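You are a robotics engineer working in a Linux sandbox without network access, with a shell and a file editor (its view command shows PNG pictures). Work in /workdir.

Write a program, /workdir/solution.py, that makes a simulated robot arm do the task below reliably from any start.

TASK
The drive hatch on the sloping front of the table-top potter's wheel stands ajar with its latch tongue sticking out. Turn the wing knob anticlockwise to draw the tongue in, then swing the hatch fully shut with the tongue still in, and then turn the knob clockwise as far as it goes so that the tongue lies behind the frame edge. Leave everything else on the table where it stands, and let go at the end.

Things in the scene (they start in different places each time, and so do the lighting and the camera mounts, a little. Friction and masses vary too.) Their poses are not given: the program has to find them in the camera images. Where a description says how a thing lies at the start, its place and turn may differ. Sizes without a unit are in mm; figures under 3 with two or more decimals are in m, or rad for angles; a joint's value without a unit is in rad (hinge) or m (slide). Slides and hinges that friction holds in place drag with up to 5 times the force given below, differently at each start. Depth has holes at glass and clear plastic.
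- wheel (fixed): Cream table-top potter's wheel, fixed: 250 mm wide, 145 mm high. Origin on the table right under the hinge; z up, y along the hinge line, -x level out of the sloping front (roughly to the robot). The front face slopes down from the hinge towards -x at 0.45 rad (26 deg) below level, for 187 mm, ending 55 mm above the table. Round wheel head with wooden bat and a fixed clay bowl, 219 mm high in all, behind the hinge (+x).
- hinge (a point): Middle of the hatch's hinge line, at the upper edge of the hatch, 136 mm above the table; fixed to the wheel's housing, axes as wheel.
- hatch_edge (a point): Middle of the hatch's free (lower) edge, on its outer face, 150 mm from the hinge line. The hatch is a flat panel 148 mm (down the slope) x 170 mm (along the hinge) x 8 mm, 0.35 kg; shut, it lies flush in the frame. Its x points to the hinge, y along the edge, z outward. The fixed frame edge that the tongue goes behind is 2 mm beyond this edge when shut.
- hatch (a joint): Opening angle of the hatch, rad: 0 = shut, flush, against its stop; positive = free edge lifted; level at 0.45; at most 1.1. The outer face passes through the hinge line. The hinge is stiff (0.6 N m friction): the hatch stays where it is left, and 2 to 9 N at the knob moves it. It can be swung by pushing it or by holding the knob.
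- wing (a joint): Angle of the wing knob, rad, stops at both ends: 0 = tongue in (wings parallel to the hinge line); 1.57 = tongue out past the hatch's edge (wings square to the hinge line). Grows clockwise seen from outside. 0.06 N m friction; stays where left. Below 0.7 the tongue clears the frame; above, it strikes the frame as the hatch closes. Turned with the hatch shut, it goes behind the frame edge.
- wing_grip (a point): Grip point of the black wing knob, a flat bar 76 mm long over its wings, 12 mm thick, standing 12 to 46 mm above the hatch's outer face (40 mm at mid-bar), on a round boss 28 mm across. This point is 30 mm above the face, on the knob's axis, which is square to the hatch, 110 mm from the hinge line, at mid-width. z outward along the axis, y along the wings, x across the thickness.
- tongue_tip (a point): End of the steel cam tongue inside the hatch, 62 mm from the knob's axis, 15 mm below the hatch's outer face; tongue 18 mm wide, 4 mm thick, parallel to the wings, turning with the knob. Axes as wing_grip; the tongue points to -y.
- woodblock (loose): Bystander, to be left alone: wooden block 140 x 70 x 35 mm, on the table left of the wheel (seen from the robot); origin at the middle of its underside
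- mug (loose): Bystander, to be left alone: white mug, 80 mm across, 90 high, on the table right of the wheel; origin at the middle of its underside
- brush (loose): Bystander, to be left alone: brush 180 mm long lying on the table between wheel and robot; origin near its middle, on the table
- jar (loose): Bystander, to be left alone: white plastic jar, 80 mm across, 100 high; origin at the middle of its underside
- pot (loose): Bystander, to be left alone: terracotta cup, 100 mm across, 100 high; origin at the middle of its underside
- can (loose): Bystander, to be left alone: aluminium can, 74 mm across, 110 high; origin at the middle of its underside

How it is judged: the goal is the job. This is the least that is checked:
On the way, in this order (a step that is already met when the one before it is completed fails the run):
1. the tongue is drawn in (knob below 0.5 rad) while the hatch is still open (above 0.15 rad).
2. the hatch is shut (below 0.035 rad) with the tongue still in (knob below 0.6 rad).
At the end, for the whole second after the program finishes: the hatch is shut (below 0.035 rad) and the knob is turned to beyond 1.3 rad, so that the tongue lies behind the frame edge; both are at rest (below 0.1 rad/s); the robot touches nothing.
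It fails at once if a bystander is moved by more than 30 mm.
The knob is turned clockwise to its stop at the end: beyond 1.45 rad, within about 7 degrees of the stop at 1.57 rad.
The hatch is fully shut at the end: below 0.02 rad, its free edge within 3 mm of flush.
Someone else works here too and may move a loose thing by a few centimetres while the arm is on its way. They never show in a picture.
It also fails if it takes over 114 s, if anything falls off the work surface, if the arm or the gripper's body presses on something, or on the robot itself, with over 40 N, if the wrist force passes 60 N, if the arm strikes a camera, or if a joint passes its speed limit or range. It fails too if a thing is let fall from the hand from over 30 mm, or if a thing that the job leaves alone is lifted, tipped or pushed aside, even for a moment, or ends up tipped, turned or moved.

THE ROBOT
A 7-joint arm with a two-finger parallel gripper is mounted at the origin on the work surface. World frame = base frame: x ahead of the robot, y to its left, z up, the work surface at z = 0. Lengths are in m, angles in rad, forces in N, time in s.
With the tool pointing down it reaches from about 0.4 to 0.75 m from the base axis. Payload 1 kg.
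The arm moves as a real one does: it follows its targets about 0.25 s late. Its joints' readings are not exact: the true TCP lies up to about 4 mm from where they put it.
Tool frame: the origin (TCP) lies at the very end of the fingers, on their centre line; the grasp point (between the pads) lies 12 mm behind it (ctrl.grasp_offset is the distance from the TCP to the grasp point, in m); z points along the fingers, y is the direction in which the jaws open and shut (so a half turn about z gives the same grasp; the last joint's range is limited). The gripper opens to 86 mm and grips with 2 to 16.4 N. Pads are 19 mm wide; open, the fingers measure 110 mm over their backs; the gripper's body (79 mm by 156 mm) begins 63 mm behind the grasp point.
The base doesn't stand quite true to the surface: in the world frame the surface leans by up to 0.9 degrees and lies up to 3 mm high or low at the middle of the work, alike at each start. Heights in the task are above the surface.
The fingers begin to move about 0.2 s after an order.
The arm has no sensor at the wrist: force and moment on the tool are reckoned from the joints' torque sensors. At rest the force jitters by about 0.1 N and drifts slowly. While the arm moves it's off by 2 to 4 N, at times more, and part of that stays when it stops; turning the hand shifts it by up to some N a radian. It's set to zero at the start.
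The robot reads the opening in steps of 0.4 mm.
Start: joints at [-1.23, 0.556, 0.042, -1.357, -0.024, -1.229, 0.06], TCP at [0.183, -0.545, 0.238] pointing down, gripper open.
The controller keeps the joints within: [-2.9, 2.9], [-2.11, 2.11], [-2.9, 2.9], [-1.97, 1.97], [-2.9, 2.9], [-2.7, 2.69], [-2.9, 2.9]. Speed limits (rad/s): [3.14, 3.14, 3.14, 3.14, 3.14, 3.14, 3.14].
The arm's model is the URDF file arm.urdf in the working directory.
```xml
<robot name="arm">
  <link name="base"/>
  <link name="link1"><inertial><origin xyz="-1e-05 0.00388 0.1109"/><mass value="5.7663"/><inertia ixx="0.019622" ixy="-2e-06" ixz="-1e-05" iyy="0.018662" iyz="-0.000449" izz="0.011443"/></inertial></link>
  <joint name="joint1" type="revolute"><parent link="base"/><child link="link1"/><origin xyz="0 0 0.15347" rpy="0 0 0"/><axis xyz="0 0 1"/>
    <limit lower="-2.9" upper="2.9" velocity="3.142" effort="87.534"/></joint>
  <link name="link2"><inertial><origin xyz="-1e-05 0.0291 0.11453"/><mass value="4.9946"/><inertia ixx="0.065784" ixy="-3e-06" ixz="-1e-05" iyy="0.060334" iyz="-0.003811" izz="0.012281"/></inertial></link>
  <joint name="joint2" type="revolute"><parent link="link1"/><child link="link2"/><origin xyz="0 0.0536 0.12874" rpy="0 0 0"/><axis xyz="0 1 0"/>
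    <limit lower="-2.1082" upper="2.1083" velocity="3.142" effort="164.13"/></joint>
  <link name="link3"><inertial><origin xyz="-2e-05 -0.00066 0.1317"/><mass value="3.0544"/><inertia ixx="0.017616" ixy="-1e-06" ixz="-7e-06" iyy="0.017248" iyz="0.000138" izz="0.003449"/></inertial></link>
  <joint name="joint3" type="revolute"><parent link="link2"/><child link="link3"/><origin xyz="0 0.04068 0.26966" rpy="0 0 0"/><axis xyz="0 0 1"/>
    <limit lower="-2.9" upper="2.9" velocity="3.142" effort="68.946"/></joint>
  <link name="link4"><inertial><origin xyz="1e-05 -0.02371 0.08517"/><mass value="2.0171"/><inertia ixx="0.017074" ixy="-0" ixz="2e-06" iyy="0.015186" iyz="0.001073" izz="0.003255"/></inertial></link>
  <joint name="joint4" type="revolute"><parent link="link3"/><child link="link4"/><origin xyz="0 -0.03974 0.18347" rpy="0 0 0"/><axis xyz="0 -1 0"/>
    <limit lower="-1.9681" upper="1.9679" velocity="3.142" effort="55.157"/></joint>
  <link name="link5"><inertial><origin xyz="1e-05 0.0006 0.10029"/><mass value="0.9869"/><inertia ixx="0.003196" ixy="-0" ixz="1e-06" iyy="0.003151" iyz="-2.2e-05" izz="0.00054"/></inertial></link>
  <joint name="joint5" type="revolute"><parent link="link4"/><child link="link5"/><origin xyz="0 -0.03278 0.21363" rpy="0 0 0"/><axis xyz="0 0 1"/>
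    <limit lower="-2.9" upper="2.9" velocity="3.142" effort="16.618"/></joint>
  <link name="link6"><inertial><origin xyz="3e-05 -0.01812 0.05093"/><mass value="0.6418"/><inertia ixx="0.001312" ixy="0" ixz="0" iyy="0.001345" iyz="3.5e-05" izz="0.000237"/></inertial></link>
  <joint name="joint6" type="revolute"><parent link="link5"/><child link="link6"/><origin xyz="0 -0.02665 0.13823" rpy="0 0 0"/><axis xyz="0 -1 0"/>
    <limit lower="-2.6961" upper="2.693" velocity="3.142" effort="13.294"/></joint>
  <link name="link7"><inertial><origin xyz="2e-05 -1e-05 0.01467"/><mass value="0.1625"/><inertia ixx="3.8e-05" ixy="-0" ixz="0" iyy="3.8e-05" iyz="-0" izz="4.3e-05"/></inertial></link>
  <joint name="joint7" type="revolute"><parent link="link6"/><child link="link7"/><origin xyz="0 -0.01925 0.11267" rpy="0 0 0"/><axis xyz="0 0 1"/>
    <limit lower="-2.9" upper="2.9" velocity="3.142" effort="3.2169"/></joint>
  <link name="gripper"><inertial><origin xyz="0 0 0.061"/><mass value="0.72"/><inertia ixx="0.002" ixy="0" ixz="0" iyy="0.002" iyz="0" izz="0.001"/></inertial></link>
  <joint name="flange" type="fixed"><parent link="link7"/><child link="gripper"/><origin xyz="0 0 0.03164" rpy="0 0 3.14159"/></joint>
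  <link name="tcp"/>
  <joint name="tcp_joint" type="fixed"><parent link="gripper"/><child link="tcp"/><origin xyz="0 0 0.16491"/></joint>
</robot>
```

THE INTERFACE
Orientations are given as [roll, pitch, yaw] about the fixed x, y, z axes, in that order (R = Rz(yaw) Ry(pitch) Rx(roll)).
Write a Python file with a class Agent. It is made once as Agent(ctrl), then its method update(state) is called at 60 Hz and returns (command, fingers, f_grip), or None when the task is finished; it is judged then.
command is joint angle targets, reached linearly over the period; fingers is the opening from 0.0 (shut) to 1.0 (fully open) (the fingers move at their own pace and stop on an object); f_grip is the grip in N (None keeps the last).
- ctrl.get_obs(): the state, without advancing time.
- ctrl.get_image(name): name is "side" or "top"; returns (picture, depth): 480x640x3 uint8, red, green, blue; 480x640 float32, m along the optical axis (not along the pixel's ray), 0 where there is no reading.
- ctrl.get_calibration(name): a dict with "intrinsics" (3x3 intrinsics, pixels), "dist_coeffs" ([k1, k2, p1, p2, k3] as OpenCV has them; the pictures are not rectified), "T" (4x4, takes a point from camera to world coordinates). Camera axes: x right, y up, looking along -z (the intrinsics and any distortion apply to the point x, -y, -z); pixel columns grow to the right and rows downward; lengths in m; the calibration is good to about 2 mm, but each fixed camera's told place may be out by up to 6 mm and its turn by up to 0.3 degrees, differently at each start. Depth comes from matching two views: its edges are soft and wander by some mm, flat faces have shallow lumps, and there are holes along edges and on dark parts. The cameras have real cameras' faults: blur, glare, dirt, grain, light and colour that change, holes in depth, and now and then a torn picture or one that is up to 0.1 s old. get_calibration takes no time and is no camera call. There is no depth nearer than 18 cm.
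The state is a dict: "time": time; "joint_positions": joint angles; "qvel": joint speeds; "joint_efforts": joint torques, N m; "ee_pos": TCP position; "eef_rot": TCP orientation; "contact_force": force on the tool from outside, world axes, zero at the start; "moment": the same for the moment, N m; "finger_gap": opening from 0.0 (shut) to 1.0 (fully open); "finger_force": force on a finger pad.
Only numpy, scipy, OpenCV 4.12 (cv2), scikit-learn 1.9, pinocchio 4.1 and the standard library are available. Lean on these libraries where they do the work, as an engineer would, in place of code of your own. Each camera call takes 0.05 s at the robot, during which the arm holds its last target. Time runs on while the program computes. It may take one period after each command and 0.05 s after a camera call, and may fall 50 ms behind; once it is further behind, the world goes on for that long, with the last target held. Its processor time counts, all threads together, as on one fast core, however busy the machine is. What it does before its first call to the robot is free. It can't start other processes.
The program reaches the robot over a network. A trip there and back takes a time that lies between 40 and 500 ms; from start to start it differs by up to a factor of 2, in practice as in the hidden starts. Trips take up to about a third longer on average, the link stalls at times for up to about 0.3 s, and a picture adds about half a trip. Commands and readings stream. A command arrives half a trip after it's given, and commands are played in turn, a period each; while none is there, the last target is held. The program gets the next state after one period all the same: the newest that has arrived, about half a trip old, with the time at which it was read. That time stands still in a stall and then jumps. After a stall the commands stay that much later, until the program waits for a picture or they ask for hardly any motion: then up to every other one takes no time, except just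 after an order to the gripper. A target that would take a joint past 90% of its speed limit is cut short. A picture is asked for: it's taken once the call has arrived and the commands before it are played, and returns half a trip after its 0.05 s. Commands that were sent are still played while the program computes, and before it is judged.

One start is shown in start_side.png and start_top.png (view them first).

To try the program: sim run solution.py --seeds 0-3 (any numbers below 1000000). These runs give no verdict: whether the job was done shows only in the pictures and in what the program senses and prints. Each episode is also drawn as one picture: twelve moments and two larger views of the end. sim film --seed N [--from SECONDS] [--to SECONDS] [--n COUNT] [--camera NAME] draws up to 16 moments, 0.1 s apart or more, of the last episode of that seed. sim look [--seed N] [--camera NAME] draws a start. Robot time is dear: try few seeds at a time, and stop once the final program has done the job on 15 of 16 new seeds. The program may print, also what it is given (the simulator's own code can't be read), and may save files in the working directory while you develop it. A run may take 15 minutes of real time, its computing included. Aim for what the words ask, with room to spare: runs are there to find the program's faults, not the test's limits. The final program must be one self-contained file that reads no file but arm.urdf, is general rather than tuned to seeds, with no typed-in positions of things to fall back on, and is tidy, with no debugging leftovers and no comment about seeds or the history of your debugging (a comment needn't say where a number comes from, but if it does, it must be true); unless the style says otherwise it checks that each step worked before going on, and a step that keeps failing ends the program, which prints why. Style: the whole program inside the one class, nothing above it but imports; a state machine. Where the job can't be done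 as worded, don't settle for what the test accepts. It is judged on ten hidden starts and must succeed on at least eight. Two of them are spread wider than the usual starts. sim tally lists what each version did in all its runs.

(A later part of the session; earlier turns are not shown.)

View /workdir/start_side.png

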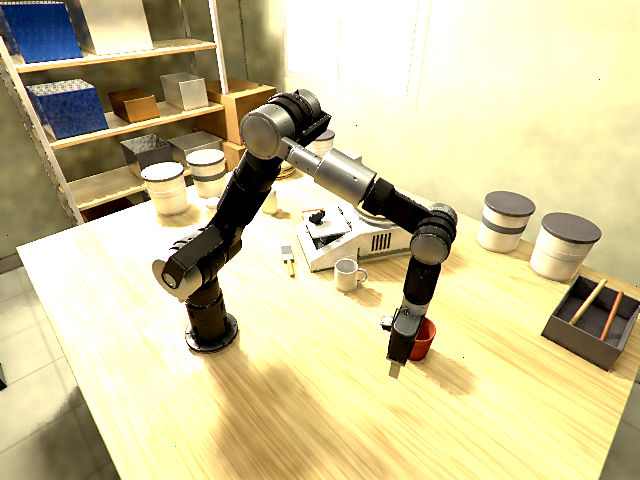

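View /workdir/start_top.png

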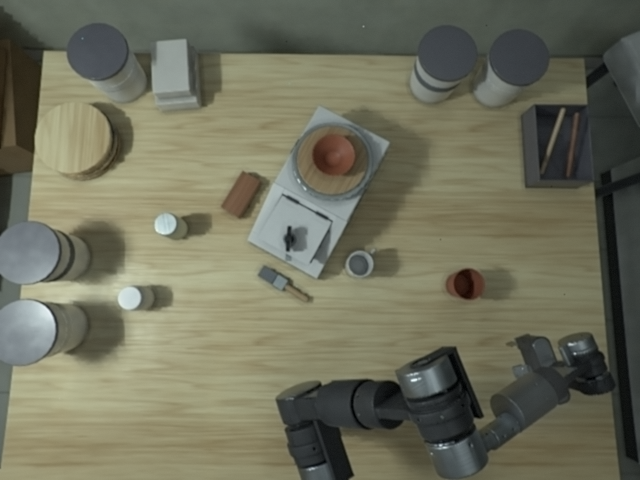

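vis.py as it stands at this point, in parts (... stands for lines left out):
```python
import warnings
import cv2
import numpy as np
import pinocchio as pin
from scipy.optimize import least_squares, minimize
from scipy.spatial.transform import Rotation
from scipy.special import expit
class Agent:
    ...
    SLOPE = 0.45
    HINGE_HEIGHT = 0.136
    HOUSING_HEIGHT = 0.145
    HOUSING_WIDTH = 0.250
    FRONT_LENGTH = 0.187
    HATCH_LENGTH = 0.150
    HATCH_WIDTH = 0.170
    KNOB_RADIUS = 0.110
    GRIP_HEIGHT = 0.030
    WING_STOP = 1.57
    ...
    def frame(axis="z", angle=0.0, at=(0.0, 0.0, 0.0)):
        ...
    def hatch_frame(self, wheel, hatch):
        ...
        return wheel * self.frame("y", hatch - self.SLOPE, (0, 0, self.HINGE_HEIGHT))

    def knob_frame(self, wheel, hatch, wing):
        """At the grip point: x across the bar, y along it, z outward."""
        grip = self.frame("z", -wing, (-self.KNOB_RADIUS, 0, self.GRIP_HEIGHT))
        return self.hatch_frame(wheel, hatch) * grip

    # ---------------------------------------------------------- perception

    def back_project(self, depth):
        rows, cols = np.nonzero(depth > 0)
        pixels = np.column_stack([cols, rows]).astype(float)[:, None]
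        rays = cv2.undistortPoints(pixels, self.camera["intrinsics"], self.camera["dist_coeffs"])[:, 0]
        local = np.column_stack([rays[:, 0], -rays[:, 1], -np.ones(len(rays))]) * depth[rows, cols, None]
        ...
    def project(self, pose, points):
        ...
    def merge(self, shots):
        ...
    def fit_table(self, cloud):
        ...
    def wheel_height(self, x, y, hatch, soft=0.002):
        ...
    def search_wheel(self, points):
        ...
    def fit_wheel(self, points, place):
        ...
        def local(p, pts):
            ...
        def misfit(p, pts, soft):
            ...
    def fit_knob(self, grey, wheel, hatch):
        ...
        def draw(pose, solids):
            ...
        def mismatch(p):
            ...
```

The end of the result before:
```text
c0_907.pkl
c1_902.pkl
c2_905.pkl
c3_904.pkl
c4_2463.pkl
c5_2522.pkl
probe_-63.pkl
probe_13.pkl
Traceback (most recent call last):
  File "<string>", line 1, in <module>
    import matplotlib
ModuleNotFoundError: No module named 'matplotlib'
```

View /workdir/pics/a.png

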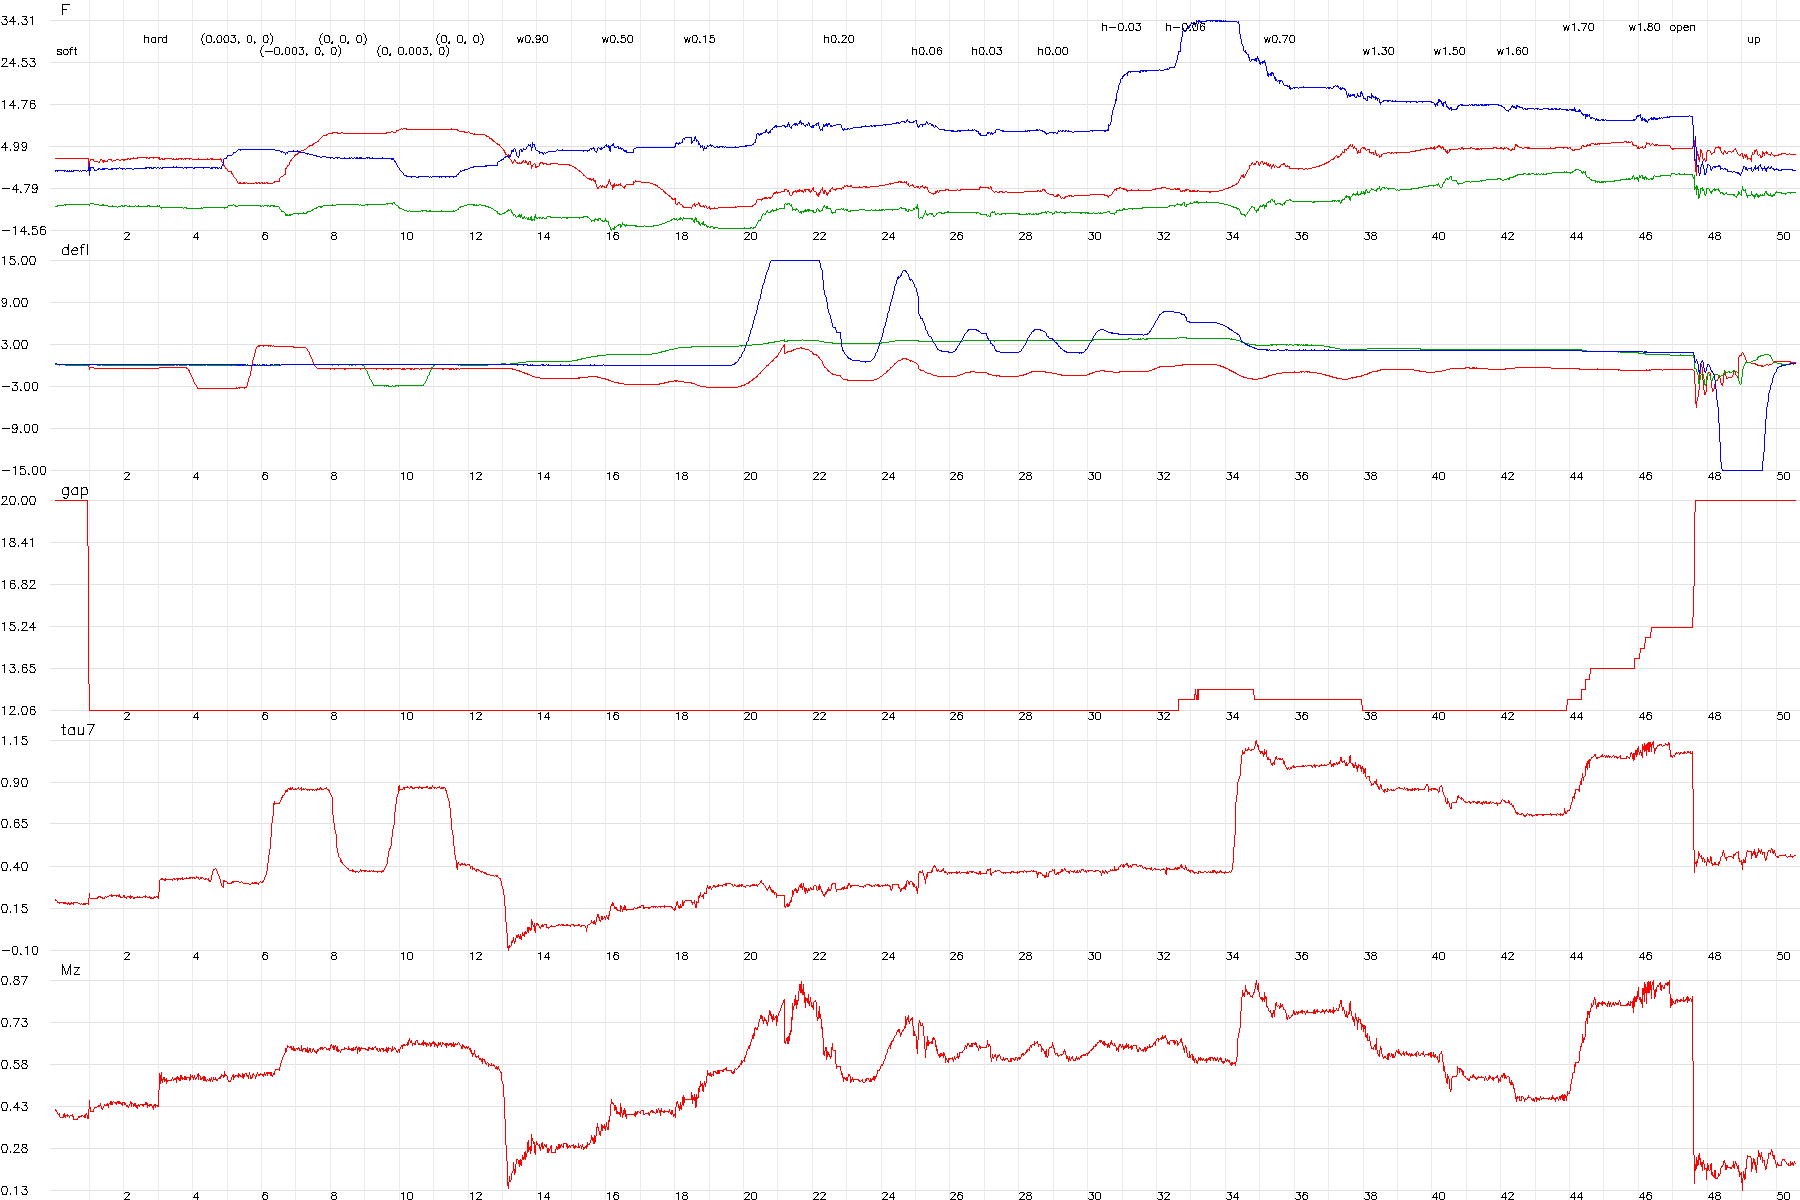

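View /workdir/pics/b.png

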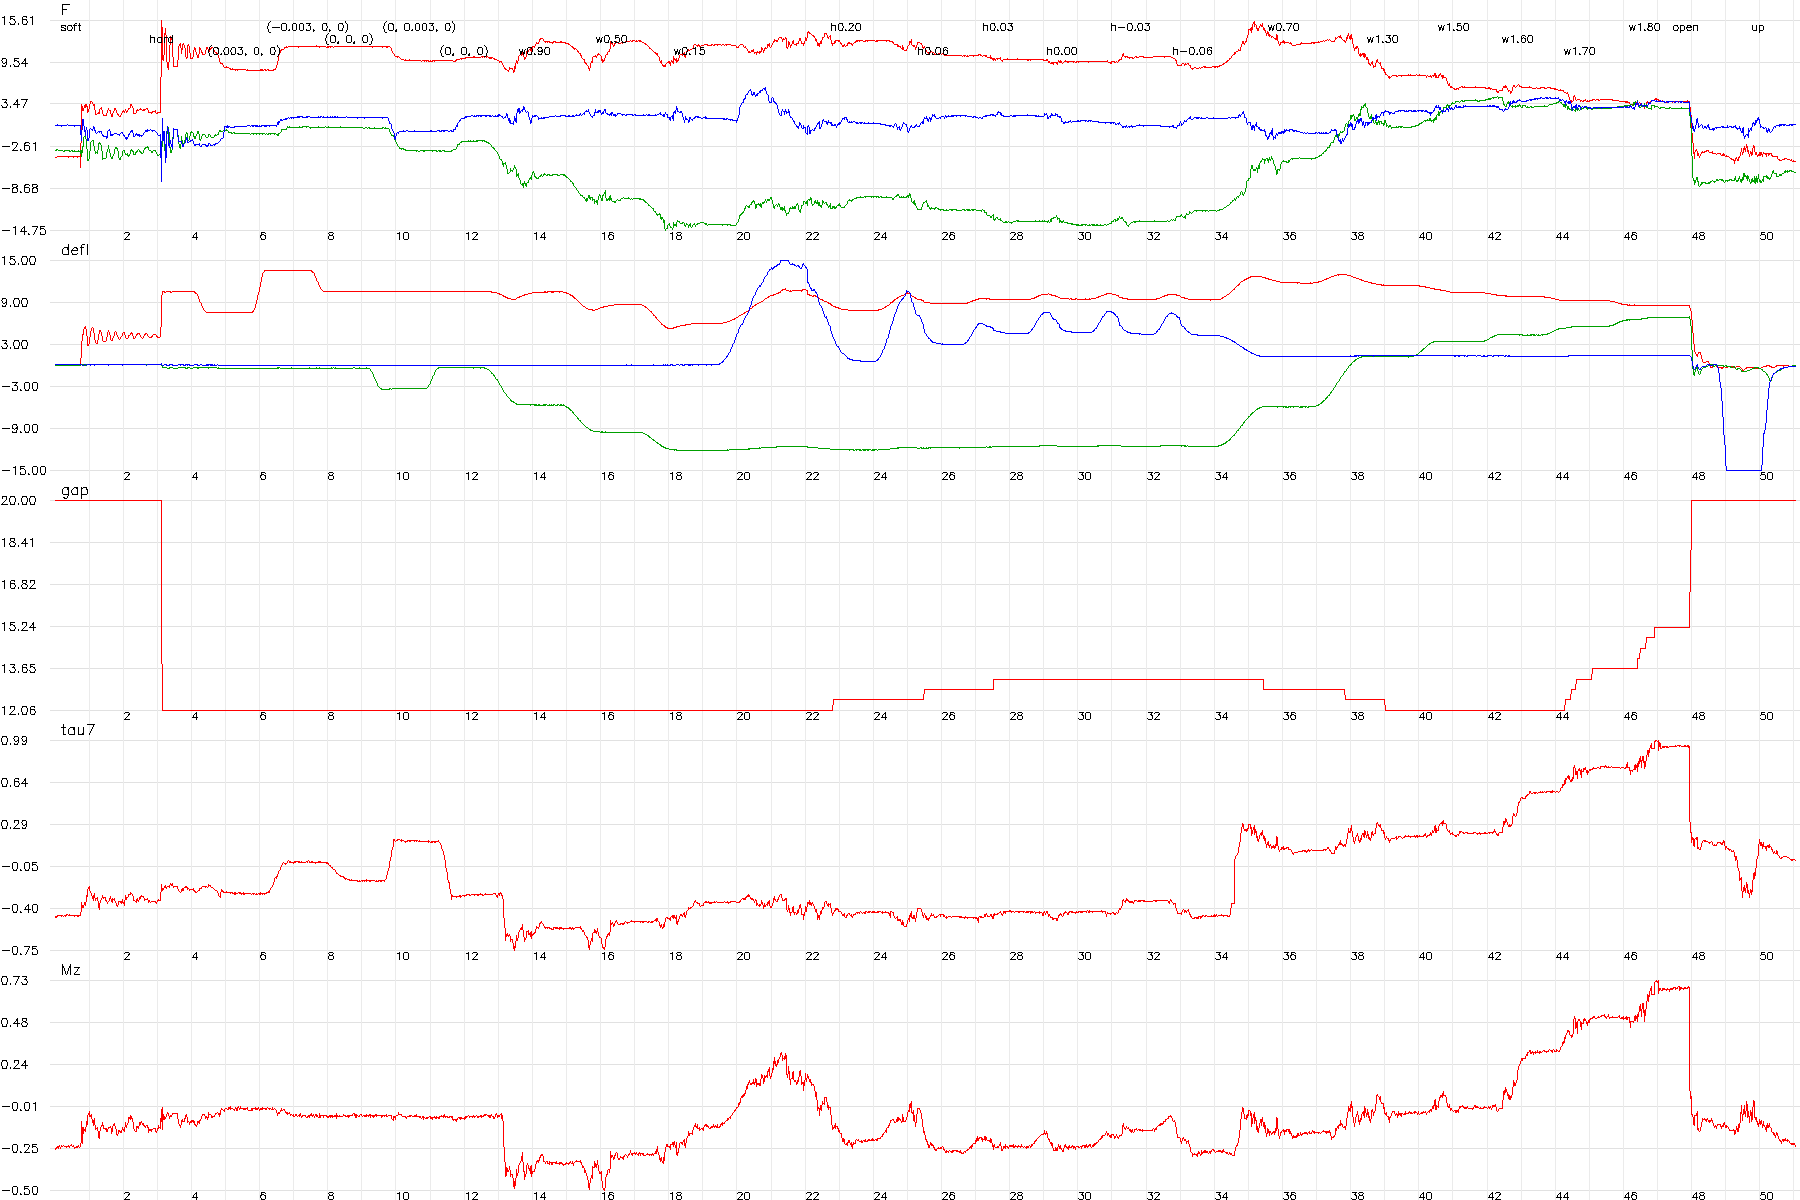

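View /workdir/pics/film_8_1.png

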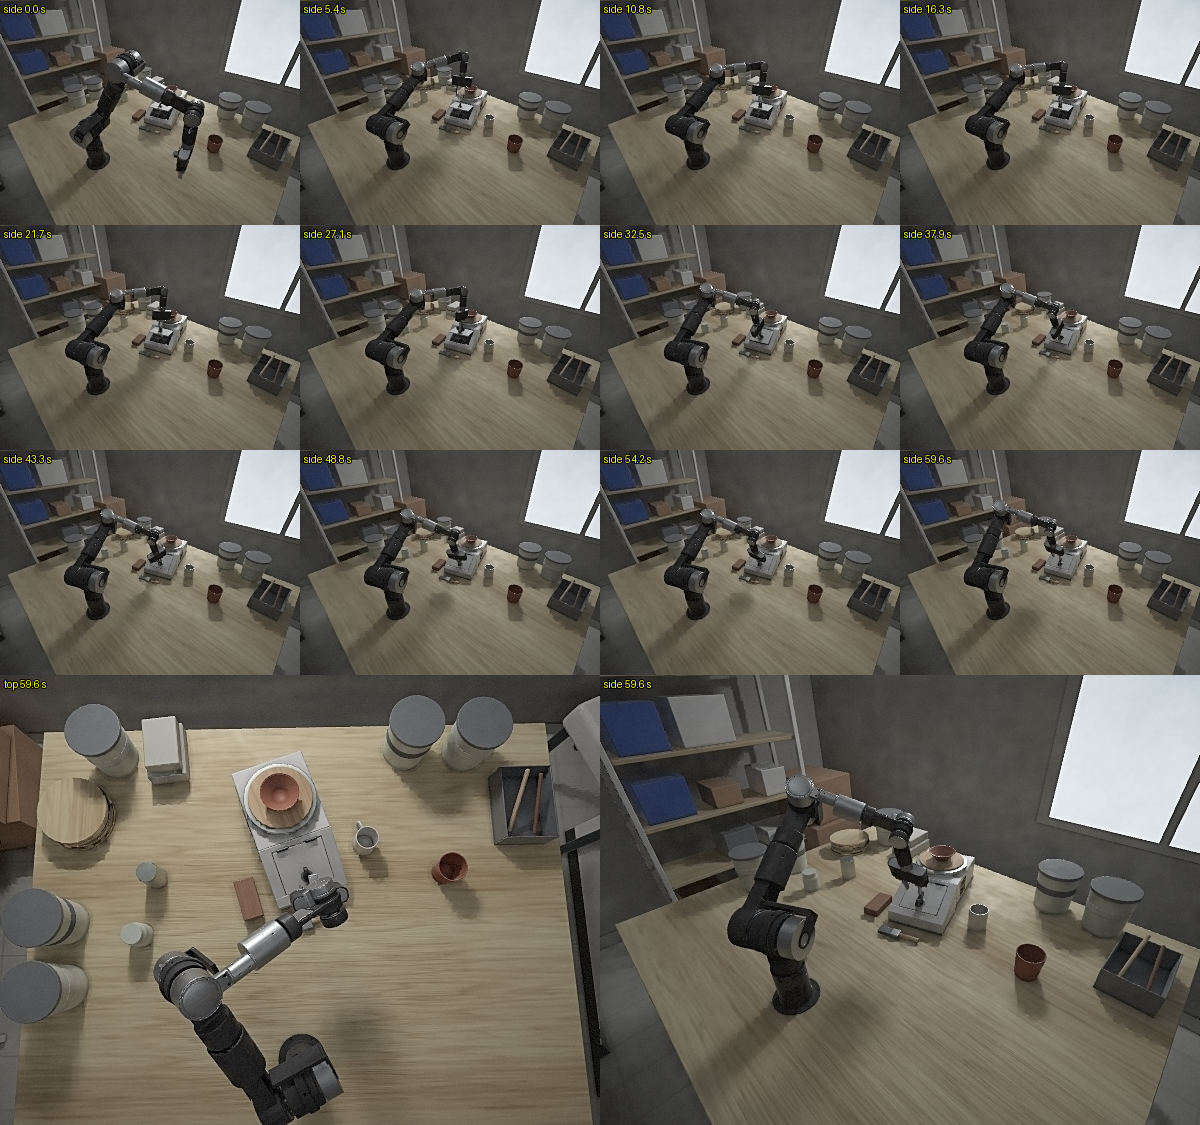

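```bash
cd /workdir; python - <<'E'
v=open('vis.py').read()
perc=v[v.index("    # ---------------------------------------------------------- perception"):]
head='''from collections import deque

import cv2
import numpy as np
import pinocchio as pin
from scipy.optimize import least_squares, minimize
from scipy.spatial.transform import Rotation
from scipy.special import expit


class Agent:
    """Shuts and latches the hatch of the potter's wheel, holding it by its wing knob.

    look -> plan -> approach -> grip -> retract -> shut -> latch -> release -> withdraw -> look

    Each state is a generator that yields once per control period and returns the next state's
    name (None ends the program). A state whose check fails raises Fault: the hand lets go and
    the job is taken up again from a fresh look.

    The top camera places the knob to about a centimetre. The arm is compliant, so the gripped
    knob pulls the hand onto itself, and the joint readings then tell where it really is.
    """

    class Fault(Exception):
        """A step did not work."""

    # Wheel, hatch and knob (m, rad).
    SLOPE = 0.45
    HINGE_HEIGHT = 0.136
    HOUSING_HEIGHT = 0.145
    HOUSING_WIDTH = 0.250
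    FRONT_LENGTH = 0.187
    HATCH_LENGTH = 0.150
    HATCH_WIDTH = 0.170
    KNOB_RADIUS = 0.110        # from the hinge line to the knob's axis
    GRIP_HEIGHT = 0.030
    BAR_THICKNESS = 0.012
    WING_STOP = 1.57

    # Robot (m, N, s).
    RATE = 60
    JAW_TRAVEL = 0.086
    PAD_LEVER = 0.016          # widening of the jaws per radian that the bar twists between them
    GRIP_FORCE = 16.4
    FORCE_LIMIT = 45.0
    RESPONSE_TIME = 1.1        # from an order until its whole effect shows in the readings
    FREE_JOINTS = [0, 1, 3, 4, 5, 6]  # joint 3 keeps the value that the plan gives it

    # Job (m, rad, s).
    HOVER = 0.055              # stand-off along the knob's axis that clears the bar
    GRASP_LIFT = 0.002         # keeps the fingertips further from the boss
    WING_IN = 0.15
    WING_OVERTURN = 1.85       # the hand turns no further than this in search of the stop
    HATCH_CREEP = 0.10         # the hatch is pushed slowly from this angle on
    HATCH_OVERPUSH = -0.20     # the hand pushes no further than this in search of the stop
    TONGUE_INSIDE = 0.07       # below this hatch angle the tongue has passed the frame's face
    MAX_ATTEMPTS = 3
    LAST_ATTEMPT_TIME = 60.0
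    DEADLINE = 102.0

    def __init__(self, ctrl):
        self.ctrl = ctrl
        self.model = pin.buildModelFromUrdf("arm.urdf")
        self.data = self.model.createData()
        self.tcp = self.model.getFrameId("tcp")
        self.camera = ctrl.get_calibration("top")
        self.obs = ctrl.get_obs()
        self.forces = deque(maxlen=8)

        self.home = np.array(self.obs["joint_positions"])
        self.q = self.home.copy()
        self.fingers = 1.0

        self.wheel = None              # the wheel's frame as the camera sees it
        self.shift = np.zeros(3)       # correction to its place
        self.hatch = self.wing = 0.0   # angles at which the hand is told to hold the knob
        self.lift = self.HOVER
        self.grasp = None              # the TCP in the knob's frame
        self.hover_joints = None
        self.drag = 0.0                # force that keeps the hatch moving
        self.attempts = 0

        self.state = "look"
        self.steps = self.look()

    def update(self, state):
        self.obs = state
        self.forces.append(state["contact_force"])
        while self.state is not None:
            try:
                next(self.steps)
                return self.q, self.fingers, self.GRIP_FORCE
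            except StopIteration as finished:
                self.state = finished.value
            except self.Fault as fault:
                self.report(f"failed: {fault}")
                self.state = {"look": "look", "plan": "look", "release": None}.get(self.state, "release")
            if self.state is not None:
                self.steps = getattr(self, self.state)()
        return None

    def report(self, message):
        print(f"{self.obs['time']:5.1f} s {self.state}: {message}")

    # -------------------------------------------------------------- states

    def look(self):
        """Measure wheel, hatch and knob with the arm out of the way; end if the job is done."""
        shots = [self.ctrl.get_image("top") for _ in range(3)]
        seen = self.measure(shots)
        yield
        if seen:
            self.report(f"hatch at {self.hatch:.3f} rad, knob at {self.wing:.2f} rad")
            if self.hatch < 0.03 and self.wing > 1.45:
                self.report("the hatch is shut and latched")
                return None
        if self.attempts == self.MAX_ATTEMPTS or self.obs["time"] > self.LAST_ATTEMPT_TIME:
            self.report("giving up: the hatch is not seen latched, and no attempt or time is left")
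            return None
        self.attempts += 1
        if not seen:
            raise self.Fault("the wheel and its knob were not found in the pictures")
        return "plan"

    def plan(self):
        """Choose a grasp and an elbow posture with which the whole job is in easy reach."""
        yield
        for tilt in (0.0, 0.3, 0.5):
            options = [self.rate_posture(self.make_grasp(flip, tilt), elbow)
                       for flip in (0.0, np.pi) for elbow in np.linspace(-1.4, 1.4, 15)]
            score, self.grasp, self.hover_joints = max(options, key=lambda option: option[0])
            if score > 0:
                return "approach"
        raise self.Fault("the knob is out of reach")

    def approach(self):
        """Come over the knob from above and lower the open jaws around it."""
        yield from self.move_joints(self.raised(self.hover_joints))
        yield from self.move_joints(self.hover_joints)
        self.lift = self.HOVER
        yield from self.glide(1.0, lift=0.0)
        yield from self.settle()
        if np.linalg.norm(self.deflection().translation) > 0.004:
            raise self.Fault("the hand did not get down to the knob")
        return "grip"

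    def grip(self):
        """Take hold of the bar and centre the hand across it."""
        yield from self.close_jaws()
        yield from self.glide(0.5, shift=self.centred_shift())
        return "retract" if self.hatch > self.TONGUE_INSIDE else "shut"

    def retract(self):
        """Turn the knob anticlockwise until the tongue is in."""
        if self.wing > self.WING_IN + 0.6:
            # After part of the turn, an error along the bar shows across the jaws.
            along_bar = self.held_frame().rotation[:, 1]
            yield from self.glide(1.2, wing=self.wing - 0.6)
            yield from self.settle()
            shift = self.centred_shift(along_bar)
            yield from self.open_jaws(0.6)
            yield from self.glide(0.4, shift=shift)
            yield from self.settle(0.3)
            yield from self.close_jaws()
        yield from self.glide(1.5, wing=self.WING_IN)
        yield from self.settle()
        self.check_hold()
        wing = self.hand_wing() + self.twist()
        if wing > 0.4:
            raise self.Fault(f"the knob stuck at {wing:.2f} rad")
        self.report(f"tongue in, knob at {wing:.2f} rad")
        return "shut"

    def shut(self):
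        """Swing the hatch down, then push slowly until its stop pushes back."""
        if self.hatch > self.HATCH_CREEP:
            swing_time = 1.0 + 5.0 * (self.hatch - self.HATCH_CREEP)
            yield from self.glide(swing_time, hatch=self.HATCH_CREEP, shift=self.centred_shift())
            yield from self.settle()
            self.check_hold()
            yield from self.glide(0.3, shift=self.centred_shift())
        while self.push() < np.clip(self.drag + 9.0, 13.0, 34.0) or self.hand_hatch() > 0.05:
            if self.hand_hatch() > 0.05:
                self.drag = self.push()
            if self.hatch < self.HATCH_OVERPUSH:
                raise self.Fault("the hatch's stop was not felt")
            self.hatch -= 0.02 / self.RATE
            yield from self.track()
        yield from self.settle()
        self.check_hold()
        self.report(f"stop felt with {self.push():.0f} N at {self.hand_hatch():.3f} rad, drag {self.drag:.0f} N")
        # Ease off, but keep the hatch against its stop while the knob is turned.
        yield from self.glide(0.4, hatch=max(self.hatch, self.hand_hatch() - 0.02), shift=self.centred_shift())
        return "latch"

    def latch(self):
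        """Turn the knob clockwise until its stop twists the bar in the jaws."""
        for wing in (1.0, 1.4):
            if wing > self.wing:
                yield from self.glide(0.4 + 1.8 * (wing - self.wing), wing=wing)
                yield from self.settle()
                if self.twist() > 0.2:
                    raise self.Fault("the tongue does not go behind the frame")
        free_twist = self.twist()
        for wing in (self.WING_STOP + 0.15, self.WING_OVERTURN):
            yield from self.glide(0.9, wing=wing)
            yield from self.settle()
            if self.twist() > free_twist + 0.04:
                break
        else:
            raise self.Fault("the knob's stop was not felt")
        wing = self.hand_wing() - self.twist()
        if wing < 1.45:
            raise self.Fault(f"the knob stuck at {wing:.2f} rad")
        self.report(f"stop felt with the knob at {wing:.2f} rad")
        return "release"

    def release(self):
        """Let go and back off along the knob's axis."""
        self.fingers = 1.0
        yield from self.glide(0.4, hatch=max(self.hatch, self.hand_hatch()), guarded=False)
        yield from self.open_jaws(1.0)
        yield from self.glide(1.0, lift=self.HOVER, guarded=False)
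        return "withdraw"

    def withdraw(self):
        """Return to the starting posture, from which the camera sees the hatch."""
        yield from self.move_joints(self.raised(self.q))
        yield from self.move_joints(self.home)
        return "look"

    # -------------------------------------------------------------- motion

    def ramp(self, duration):
        """Progress from 0 to 1, one value per period, with a soft start and stop."""
        return 0.5 - 0.5 * np.cos(np.linspace(0, np.pi, round(duration * self.RATE) + 1)[1:])

    @staticmethod
    def raised(q):
        """The same posture with the shoulder leaning back, which lifts the hand."""
        return q - (0, 0.22, 0, 0, 0, 0, 0)

    def move_joints(self, goal):
        start = self.q
        for progress in self.ramp(0.7 + 1.2 * abs(goal - start).max()):
            self.q = start + progress * (goal - start)
            yield

    def glide(self, duration, guarded=True, **goals):
        """Move the hand by blending any of hatch, wing, lift and shift to new values."""
        starts = {name: getattr(self, name) for name in goals}
        for progress in self.ramp(duration):
            for name, goal in goals.items():
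                setattr(self, name, starts[name] + progress * (goal - starts[name]))
            yield from self.track(guarded)

    def track(self, guarded=True):
        """Spend one period sending the hand to where hatch, wing, lift and shift put it."""
        if guarded and np.linalg.norm(np.mean(self.forces, axis=0)) > self.FORCE_LIMIT:
            raise self.Fault("too much force on the hand")
        if guarded and self.obs["time"] > self.DEADLINE:
            raise self.Fault("out of time")
        q = self.solve(self.held_frame() * self.grasp, self.q)
        if q is None or abs(q - self.q).max() > 2.5 / self.RATE or self.limit_margin(q) < 0:
            raise self.Fault("the arm cannot follow the path")
        self.q = q
        yield

    def settle(self, duration=RESPONSE_TIME):
        """Wait by the readings' own clock, which stands still when the link stalls."""
        until = self.obs["time"] + duration
        while self.obs["time"] < until or (abs(self.obs["qvel"]).max() > 0.04 and self.obs["time"] < until + 1):
            yield

    def open_jaws(self, opening):
        self.fingers = opening
        yield from self.settle()
        if self.obs["finger_gap"] < opening - 0.2:
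            yield from self.settle()
        if self.obs["finger_gap"] < opening - 0.2:
            raise self.Fault("the jaws did not open")

    def close_jaws(self):
        self.fingers = 0.0
        yield from self.settle(self.RESPONSE_TIME + 0.3)
        if self.twist() > 0.1:
            yield from self.settle()
        self.check_hold()

    # --------------------------------------------------------------- touch

    def twist(self):
        """How far the bar is turned between the pads, from the width of the jaws."""
        return (self.obs["finger_gap"] * self.JAW_TRAVEL - self.BAR_THICKNESS) / self.PAD_LEVER

    def check_hold(self):
        gap = self.obs["finger_gap"] * self.JAW_TRAVEL
        if not -0.003 < gap - self.BAR_THICKNESS < 0.007:
            raise self.Fault(f"the bar is not in the jaws, which stand at {gap * 1000:.0f} mm")

    def deflection(self):
        """Where the hand is, relative to where it is told to be, in the knob's axes."""
        return self.held_frame().actInv(self.hand_pose(self.obs["joint_positions"]) * self.grasp.inverse())

    def hand_hatch(self):
        return self.hatch + self.deflection().translation[2] / self.KNOB_RADIUS

    def hand_wing(self):
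        return self.wing - pin.log3(self.deflection().rotation)[2]

    def push(self):
        """Force with which the hand presses along the knob's axis."""
        return self.held_frame().rotation[:, 2] @ np.mean(self.forces, axis=0)

    def centred_shift(self, direction=None):
        """The shift that puts the bar midway between the jaws, moving along `direction` or across the bar."""
        across = self.held_frame().rotation[:, 0]
        direction = across if direction is None else direction
        return self.shift + direction * self.deflection().translation[0] / (direction @ across)

    # ---------------------------------------------------------- kinematics

    @staticmethod
    def frame(axis="z", angle=0.0, at=(0.0, 0.0, 0.0)):
        return pin.SE3(pin.utils.rotate(axis, float(angle)), np.array(at, float))

    def hatch_frame(self, wheel, hatch):
        """On the hinge line: x up the hatch's face, y along the hinge, z outward."""
        return wheel * self.frame("y", hatch - self.SLOPE, (0, 0, self.HINGE_HEIGHT))

    def knob_frame(self, wheel, hatch, wing, lift=0.0):
        """At `lift` over the grip point: x across the bar, y along it, z outward."""
        grip = self.frame("z", -wing, (-self.KNOB_RADIUS, 0, self.GRIP_HEIGHT + lift))
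        return self.hatch_frame(wheel, hatch) * grip

    def held_frame(self):
        """The knob's frame as the hand is told to hold it."""
        return self.knob_frame(self.frame(at=self.shift) * self.wheel, self.hatch, self.wing, self.lift)

    def make_grasp(self, flip, tilt):
        """The TCP in the knob's frame: jaws across the bar, leaning along it by `tilt`."""
        return (self.frame("x", np.pi + tilt, (0, 0, self.GRASP_LIFT))
                * self.frame("z", np.pi / 2 + flip, (0, 0, self.ctrl.grasp_offset)))

    def hand_pose(self, q):
        pin.framesForwardKinematics(self.model, self.data, np.asarray(q))
        return self.data.oMf[self.tcp].copy()

    def jacobian(self, q):
        return pin.computeFrameJacobian(self.model, self.data, q, self.tcp)[:, self.FREE_JOINTS]

    def limit_margin(self, q):
        return min((self.model.upperPositionLimit - q).min(), (q - self.model.lowerPositionLimit).min())

    def solve(self, goal, q):
        """Joint angles near `q` that put the TCP at `goal`, or None."""
        q = q.copy()
        for _ in range(40):
            error = pin.log6(self.hand_pose(q).actInv(goal)).vector
            if np.linalg.norm(error) < 1e-5:
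                return q
            jacobian = self.jacobian(q)
            step = np.linalg.solve(jacobian.T @ jacobian + 1e-6 * np.eye(6), jacobian.T @ error)
            q[self.FREE_JOINTS] += step / max(1.0, abs(step).max() / 0.3)
        return None

    def rate_posture(self, grasp, elbow):
        """Score a grasp and a value of joint 3 over the job: positive if clear of limits and singularities."""
        route = [(self.hatch, self.wing, self.HOVER), (self.hatch, self.wing, 0), (self.hatch, self.WING_IN, 0),
                 (self.hatch / 2, self.WING_IN, 0), (-0.08, self.WING_IN, 0), (-0.08, self.WING_OVERTURN, 0),
                 (0, self.WING_OVERTURN, self.HOVER)]
        wheel = self.frame(at=self.shift) * self.wheel
        bearing = np.arctan2(wheel.translation[1], wheel.translation[0])
        q = np.array([bearing - 0.5 * elbow, 0.8, elbow, -1.3, -0.5 * elbow, -1.2, 0.0])
        postures, margin = [], 0.2
        for hatch, wing, lift in route:
            q = self.solve(self.knob_frame(wheel, hatch, wing, lift) * grasp, q)
            if q is None:
                return -np.inf, grasp, None
            if not postures:
                q = (q + np.pi) % (2 * np.pi) - np.pi
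            postures.append(q)
            dexterity = np.linalg.svd(self.jacobian(q), compute_uv=False)[-1]
            margin = min(margin, self.limit_margin(q) - 0.02, 4 * (dexterity - 0.03), -q[3], -q[5])
        return margin * (1 - 0.15 * abs(elbow)), grasp, postures[0]

'''
measure='''    def measure(self, shots):
        """Update the wheel's frame and both angles from camera shots; False if the model does not fit them."""
        grey, cloud = self.merge(shots)
        table = self.fit_table(cloud)
        points = (cloud - table.translation) @ table.rotation
        (x, y, yaw, hatch), fitting = self.fit_wheel(points, self.search_wheel(points))
        if fitting < 0.5:
            return False
        wheel = table * self.frame("z", yaw, (x, y, 0))
        offset, wing, match = self.fit_knob(grey, wheel, hatch)
        if not match > 0.5 or np.linalg.norm(offset) > 0.02:
            return False
        # Depth and picture each place the knob to a few mm, so meet halfway.
        wheel = wheel * self.frame(at=(*offset / 2, 0))
        if self.wheel is None:
            # The surface lies close to z = 0, so most of any greater height is the camera's error.
            surface = (wheel * np.array([-self.KNOB_RADIUS, 0, 0]))[2]
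            self.shift = np.array([0, 0, np.clip(surface, -0.002, 0.002) - surface])
        self.wheel, self.hatch, self.wing = wheel, hatch, np.clip(wing, 0, self.WING_STOP)
        return True

'''
l=perc.split('\n\n',1)
open('solution.py','w').write(head+l[0]+'\n\n'+measure+l[1])
E
cat > tplan.py <<'E'
import numpy as np,pinocchio as pin,time,sys
from solution import Agent
class C:
    grasp_offset=.0115
    def get_calibration(s,n):return None
    def get_obs(s):return dict(time=0,joint_positions=np.array([-1.23,0.556,0.042,-1.365,-0.024,-1.229,0.06]))
rng=np.random.default_rng(0);bad=0;rows=[]
for i in range(300):
    a=Agent(C());hx,hy,yaw,h,w=rng.uniform([.61,-.2,-.8,.25,1.0],[.79,.2,.8,.85,1.57])
    a.wheel=a.frame('z',yaw,(hx,hy,0));a.hatch,a.wing=h,w;t=time.time()
    try: list(a.plan())
    except a.Fault: print('unreach',np.round([hx,hy,yaw,h,w],2));continue
    t=time.time()-t;a.forces.append(np.zeros(3));Q=[]
    tilt=np.arccos(-a.grasp.rotation[2,2])
    def run(g):
        for _ in g: Q.append(a.q)
    run(a.move_joints(a.raised(a.hover_joints)));n1=len(Q);run(a.move_joints(a.hover_joints))
    try:
        run(a.glide(1,lift=0));run(a.glide(2.5,wing=.15));run(a.glide(3.5,hatch=-.08));run(a.glide(3,wing=1.85));run(a.glide(.4,hatch=0));run(a.glide(1,lift=a.HOVER))
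    except a.Fault as e: print('path',e,np.round([hx,hy,yaw,h,w],2),a.q.round(2));continue
    run(a.move_joints(a.raised(a.q)));n2=len(Q);run(a.move_joints(a.home))
    def low(qs):
        z=9;zw=9
        for q in qs[::4]:
            T=a.hand_pose(q)
            for p in([0,.055,0],[0,-.055,0],[.04,.078,-.075],[-.04,.078,-.075],[.04,-.078,-.075],[-.04,-.078,-.075]):
                P=T*np.array(p,float);z=min(z,P[2]);L=a.wheel.actInv(P)
                if abs(L[1])<.15 and -.19<L[0]<.35: zw=min(zw,P[2]-(.22 if L[0]>.03 else (a.knob_frame(a.wheel,h if qs is Q1 else 0,0).translation[2]+.025)))
        return z,zw
    Q1=Q[:n1];rows.append([t,tilt,a.q[2]*0+a.hover_joints[2],abs(np.diff(Q,axis=0)).max()*60,*low(Q1),*low(Q[n2:]),min(a.limit_margin(q) for q in Q)])
r=np.array(rows);np.set_printoptions(precision=3,suppress=True);print('t tilt q3 vmax z zw z zw margin');print(len(r),np.percentile(r,[0,10,50,90,100],axis=0),(r[:,1]>.1).mean())
E
python tplan.py
```

```text
unreach [ 0.78 -0.14  0.76  0.78  1.47]
unreach [0.76 0.07 0.73 0.81 1.43]
unreach [0.76 0.01 0.5  0.85 1.2 ]
path the arm cannot follow the path [ 0.79  0.13 -0.6   0.76  1.15] [ 0.8   1.03 -0.6  -1.52  0.12 -0.14 -0.07]
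path the arm cannot follow the path [ 0.73  0.16 -0.4   0.85  1.02] [ 0.96  1.04 -0.8  -1.63  1.4  -0.12 -1.  ]
unreach [ 0.79 -0.17  0.33  0.79  1.51]
path the arm cannot follow the path [ 0.77  0.13 -0.66  0.77  1.45] [ 0.83  1.03 -0.6  -1.55 -0.13 -0.15  0.24]
t tilt q3 vmax z zw z zw margin
293 [[ 0.02   0.    -1.4    0.89   0.198  0.053  0.121 -0.026  0.032]
 [ 0.021  0.    -1.2    0.972  0.23   0.091  0.162  0.041  0.184]
 [ 0.023  0.    -0.4    1.025  0.236  0.128  0.225  0.104  0.261]
 [ 0.025  0.     0.     1.066  0.236  0.151  0.235  0.14   0.535]
 [ 0.052  0.3    1.4    2.341  0.236  0.173  0.236  0.151  0.603]] 0.03754266211604096
```

```bash
cd /workdir; python - <<'E'
s=open('solution.py').read()
def rep(a,b):
    global s
    assert s.count(a)==1,a
    s=s.replace(a,b)
rep(s[s.index("        for tilt in (0.0, 0.3, 0.5):"):s.index("    def approach")],'''        options = [self.rate_posture(flip, tilt, elbow) for flip in (0.0, np.pi) for tilt in (0.0, 0.25, 0.5)
                   for elbow in np.linspace(-1.4, 1.4, 15)]
        score, self.grasp, self.hover_joints = max(options, key=lambda option: option[0])
        if score <= 0:
            raise self.Fault("the knob is out of reach")
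        return "approach"

''')
rep(s[s.index("    def rate_posture"):s.index("        wheel = self.frame(at=self.shift) * self.wheel\n        bearing")],'''    def rate_posture(self, flip, tilt, elbow):
        """Score a grasp and a value of joint 3 over the job: positive if clear of limits and singularities."""
        grasp = self.make_grasp(flip, tilt)
        route = [(self.hatch, self.wing, self.HOVER),
                 *((self.hatch, wing, 0) for wing in np.linspace(self.wing, self.WING_IN, 3)),
                 *((hatch, self.WING_IN, 0) for hatch in np.linspace(self.hatch, -0.1, 12)),
                 *((-0.08, wing, 0) for wing in np.linspace(self.WING_IN, self.WING_OVERTURN, 4)),
                 (0, self.WING_OVERTURN, self.HOVER)]
''')
rep("return margin * (1 - 0.15 * abs(elbow)), grasp","return margin * (1 - 0.15 * abs(elbow)) / (1 + 5 * tilt), grasp")
rep('''    def move_joints(self, goal):
        start = self.q
        for progress in self.ramp(0.7 + 1.2 * abs(goal - start).max()):
            self.q = start + progress * (goal - start)
''','''    def move_joints(self, goal, arch=0.0):
        """Move in joint space; `arch` leans the shoulder back on the way, to pass high over the table."""
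        start = self.q
        for progress in self.ramp(0.7 + 1.2 * abs(goal - start).max()):
            self.q = start + progress * (goal - start)
            self.q[1] -= arch * np.sin(np.pi * progress)
''')
rep("self.move_joints(self.raised(self.hover_joints))","self.move_joints(self.raised(self.hover_joints), arch=0.25)")
rep("self.move_joints(self.home)","self.move_joints(self.home, arch=0.25)")
rep("(0, 0.22, 0,","(0, 0.25, 0,")
open('solution.py','w').write(s)
E
sed -i 's/a.move_joints(a.raised(a.hover_joints))/a.move_joints(a.raised(a.hover_joints),.25)/;s/a.move_joints(a.home)/a.move_joints(a.home,.25)/' tplan.py; python tplan.py
cat > mkdev.sh <<'E'
cp solution.py dev.py; cat >> dev.py <<'F'

Base=Agent
class Agent(Base):
    def __init__(s,c):
        s.log=[];s.shots=[];super().__init__(c)
    def measure(s,shots):
        s.shots.append(shots);return super().measure(shots)
    def plan(s):
        r=yield from super().plan()
        print('   wheel',s.wheel.translation.round(3),'yaw %.2f'%np.arctan2(s.wheel.rotation[1,0],s.wheel.rotation[0,0]),'q',s.hover_joints.round(2),'tilt %.2f'%np.arccos(min(1,-s.grasp.rotation[2,2])));return r
    def check_hold(s):
        print('   %.1f %s gap %.1f defl'%(s.obs['time'],s.state,s.obs['finger_gap']*86),(s.deflection().translation*1e3).round(1),'shift',(s.shift*1e3).round(1),'F',(s.held_frame().rotation.T@s.obs['contact_force']).round(1));super().check_hold()
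    def update(s,st):
        r=super().update(st)
        if s.grasp is not None: s.log.append(dict(st,tag=str(s.state),K=s.held_frame().homogeneous,cmd=s.hand_pose(s.q).homogeneous,hh=s.hand_hatch(),h=s.hatch))
        if r is None:
            import pickle;n='/workdir/data/run_%d_%d.pkl'%tuple(s.wheel.translation[:2]*1000);print('  ',n);pickle.dump((s.log,s.shots,s.camera),open(n,'wb'))
        return r
F
E
sh mkdev.sh; sim run dev.py --seeds 1-4
```

```text
path the arm cannot follow the path [ 0.78  0.19 -0.78  0.77  1.56] [ 1.06  1.34 -1.   -1.35  0.86 -0.22 -0.23]
unreach [ 0.78 -0.14  0.76  0.78  1.47]
unreach [0.76 0.07 0.73 0.81 1.43]
unreach [0.76 0.01 0.5  0.85 1.2 ]
unreach [ 0.79 -0.17  0.33  0.79  1.51]
t tilt q3 vmax z zw z zw margin
295 [[ 0.1    0.    -1.4    0.89   0.236  0.113  0.211  0.071  0.048]
 [ 0.133  0.    -1.2    0.977  0.236  0.137  0.236  0.098  0.184]
 [ 0.148  0.    -0.6    1.023  0.236  0.166  0.236  0.141  0.277]
 [ 0.159  0.     0.     1.066  0.236  0.185  0.236  0.176  0.521]
 [ 0.165  0.5    1.4    1.988  0.236  0.191  0.236  0.19   0.603]] 0.061016949152542375
seed 1: ran (52.77 s, 1.57 s of it while the program computed)
  peaks (forces smoothed over 0.04 s; joint_speed as a share of its limit): {'wrist_N': 53.16, 'joint_speed': 0.67}
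  printed:
    numpy/lib/_function_base_impl.py:3065: RuntimeWarning: invalid value encountered in divide
      c /= stddev[:, None]
    numpy/lib/_function_base_impl.py:3066: RuntimeWarning: invalid value encountered in divide
      c /= stddev[None, :]
      1.6 s look: hatch at 0.695 rad, knob at 1.37 rad
       wheel [ 0.691  0.014 -0.005] yaw 0.34 q [ 0.23  1.01 -0.6  -0.75  0.37 -1.7   2.43] tilt 0.00
       9.8 grip gap 12.5 defl [10.5 -0.3  0. ] shift [0.  0.  1.6] F [10.2 -1.8 -4.2]
       15.9 retract gap 12.1 defl [ 0.1 -0.3 -0. ] shift [ 7.1 -8.   0.5] F [-2.8 -1.  -1.1]
       18.5 retract gap 12.1 defl [-0.3 -0.3 -0. ] shift [ 7.1 -8.   0.5] F [-1.3  0.4  0.8]
     18.5 s retract: tongue in, knob at 0.15 rad
       23.7 shut gap 12.1 defl [ 3.5 -0.1 -0.9] shift [ 6.9 -8.   0.6] F [-1.3  1.3  8.4]
       31.6 shut gap 12.1 defl [1.2 0.  2.2] shift [10.1 -7.4  1.8] F [-5.4  4.  26. ]
     31.6 s shut: stop felt with 26 N at -0.009 rad, drag 9 N
     39.2 s latch: stop felt with the knob at 1.59 rad
     47.6 s look: failed: the wheel and its knob were not found in the pictures
     49.3 s look: failed: the wheel and its knob were not found in the pictures
     51.2 s look: giving up: the hatch is not seen latched, and no attempt or time is left
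       /workdir/data/run_690_13.pkl
seed 2: ran (47.52 s, 0.79 s of it while the program computed)
  peaks (forces smoothed over 0.04 s; joint_speed as a share of its limit): {'wrist_N': 27.19, 'joint_speed': 0.3}
  printed:
      2.0 s look: hatch at 0.422 rad, knob at 1.46 rad
       wheel [ 0.707 -0.035 -0.001] yaw -0.00 q [ 0.28  0.82 -0.6  -1.19  0.44 -1.24 -0.42] tilt 0.00
       9.2 grip gap 12.1 defl [-0.4  0.  -0. ] shift [0. 0. 0.] F [-2.2 -0.2 -0.1]
       15.2 retract gap 12.1 defl [-0.2 -0.3  0.1] shift [-4.8 -0.2 -0.1] F [-4.   0.2 -0.3]
       17.8 retract gap 12.1 defl [-0.2 -0.2  0.1] shift [-4.8 -0.2 -0.1] F [-4.8  1.3  0.7]
     17.8 s retract: tongue in, knob at 0.15 rad
       21.5 shut gap 12.1 defl [1.2 0.2 0.3] shift [-5.  -0.1 -0.1] F [-3.3  4.1  5.8]
       29.4 shut gap 12.5 defl [1.  0.5 3. ] shift [-4.  -0.3  0.3] F [-4.2  0.7 28.4]
     29.4 s shut: stop felt with 28 N at -0.004 rad, drag 9 N
     37.2 s latch: stop felt with the knob at 1.60 rad
     45.8 s look: hatch at -6.282 rad, knob at 1.57 rad
     45.8 s look: the hatch is shut and latched
       /workdir/data/run_704_-35.pkl
seed 3: ran (52.08 s, 1.57 s of it while the program computed)
  peaks (forces smoothed over 0.04 s; joint_speed as a share of its limit): {'wrist_N': 23.15, 'joint_speed': 0.33}
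  printed:
      1.5 s look: hatch at 0.597 rad, knob at 1.18 rad
       wheel [ 0.697 -0.118  0.005] yaw 0.20 q [-0.06  0.83 -0.2  -0.96  0.07 -1.51  2.33] tilt 0.00
       9.6 grip gap 12.5 defl [-1.9 -0.1 -0.1] shift [ 0.   0.  -4.6] F [-1.3 -2.5  0.7]
       15.6 retract gap 12.5 defl [ 0.1 -0.4  0.1] shift [ 1.4  3.2 -5. ] F [ 0.3 -1.3 -2.6]
       18.3 retract gap 12.5 defl [ 0.2 -0.5  0.1] shift [ 1.4  3.2 -5. ] F [ 2.1 -1.8 -2.2]
     18.3 s retract: tongue in, knob at 0.18 rad
       22.8 shut gap 12.5 defl [ 1.6 -0.1  0.3] shift [ 1.5  3.2 -5. ] F [ 0.2 -4.   6.3]
       30.9 shut gap 12.5 defl [0.9 0.  3. ] shift [ 3.1  3.3 -4.5] F [-2.4 -1.6 22.9]
     30.9 s shut: stop felt with 23 N at -0.007 rad, drag 7 N
     38.6 s latch: stop felt with the knob at 1.60 rad
     47.2 s look: failed: the wheel and its knob were not found in the pictures
     48.9 s look: failed: the wheel and its knob were not found in the pictures
     50.5 s look: hatch at -6.285 rad, knob at 1.57 rad
     50.5 s look: the hatch is shut and latched
       /workdir/data/run_695_-118.pkl
seed 4: ran (48.04 s, 0.94 s of it while the program computed)
  peaks (forces smoothed over 0.04 s; joint_speed as a share of its limit): {'wrist_N': 28.68, 'joint_speed': 0.31}
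  printed:
      2.1 s look: hatch at 0.433 rad, knob at 1.27 rad
       wheel [ 0.737 -0.07  -0.007] yaw -0.28 q [ 0.23  0.9  -0.6  -1.02  0.46 -1.33 -0.31] tilt 0.00
       9.4 grip gap 12.1 defl [-1.5 -0.  -0. ] shift [0.  0.  4.7] F [-0.5  4.4  0.8]
       15.4 retract gap 12.1 defl [ 0.2  0.1 -0. ] shift [5.2 1.7 4.7] F [ 3.8  6.2 -0.1]
       18.0 retract gap 12.1 defl [ 0.2 -0.  -0. ] shift [5.2 1.7 4.7] F [ 7.7  7.  -1.1]
     18.0 s retract: tongue in, knob at 0.15 rad
       21.7 shut gap 12.1 defl [2.  0.9 0.2] shift [5.4 1.6 4.7] F [4.8 7.6 7.8]
       29.7 shut gap 12.1 defl [1.3 1.3 3.2] shift [7.1 0.8 5.4] F [ 2.3  6.6 27.8]
     29.7 s shut: stop felt with 28 N at -0.002 rad, drag 8 N
     37.4 s latch: stop felt with the knob at 1.59 rad
     46.3 s look: hatch at -0.001 rad, knob at 1.57 rad
     46.3 s look: the hatch is shut and latched
       /workdir/data/run_734_-69.pkl
seed 1 drawn, picture: /workdir/pics/film_12_1.png
seed 2 drawn, picture: /workdir/pics/film_12_2.png
seed 3 drawn, picture: /workdir/pics/film_12_3.png
seed 4 drawn, picture: /workdir/pics/film_12_4.png
4 run
```

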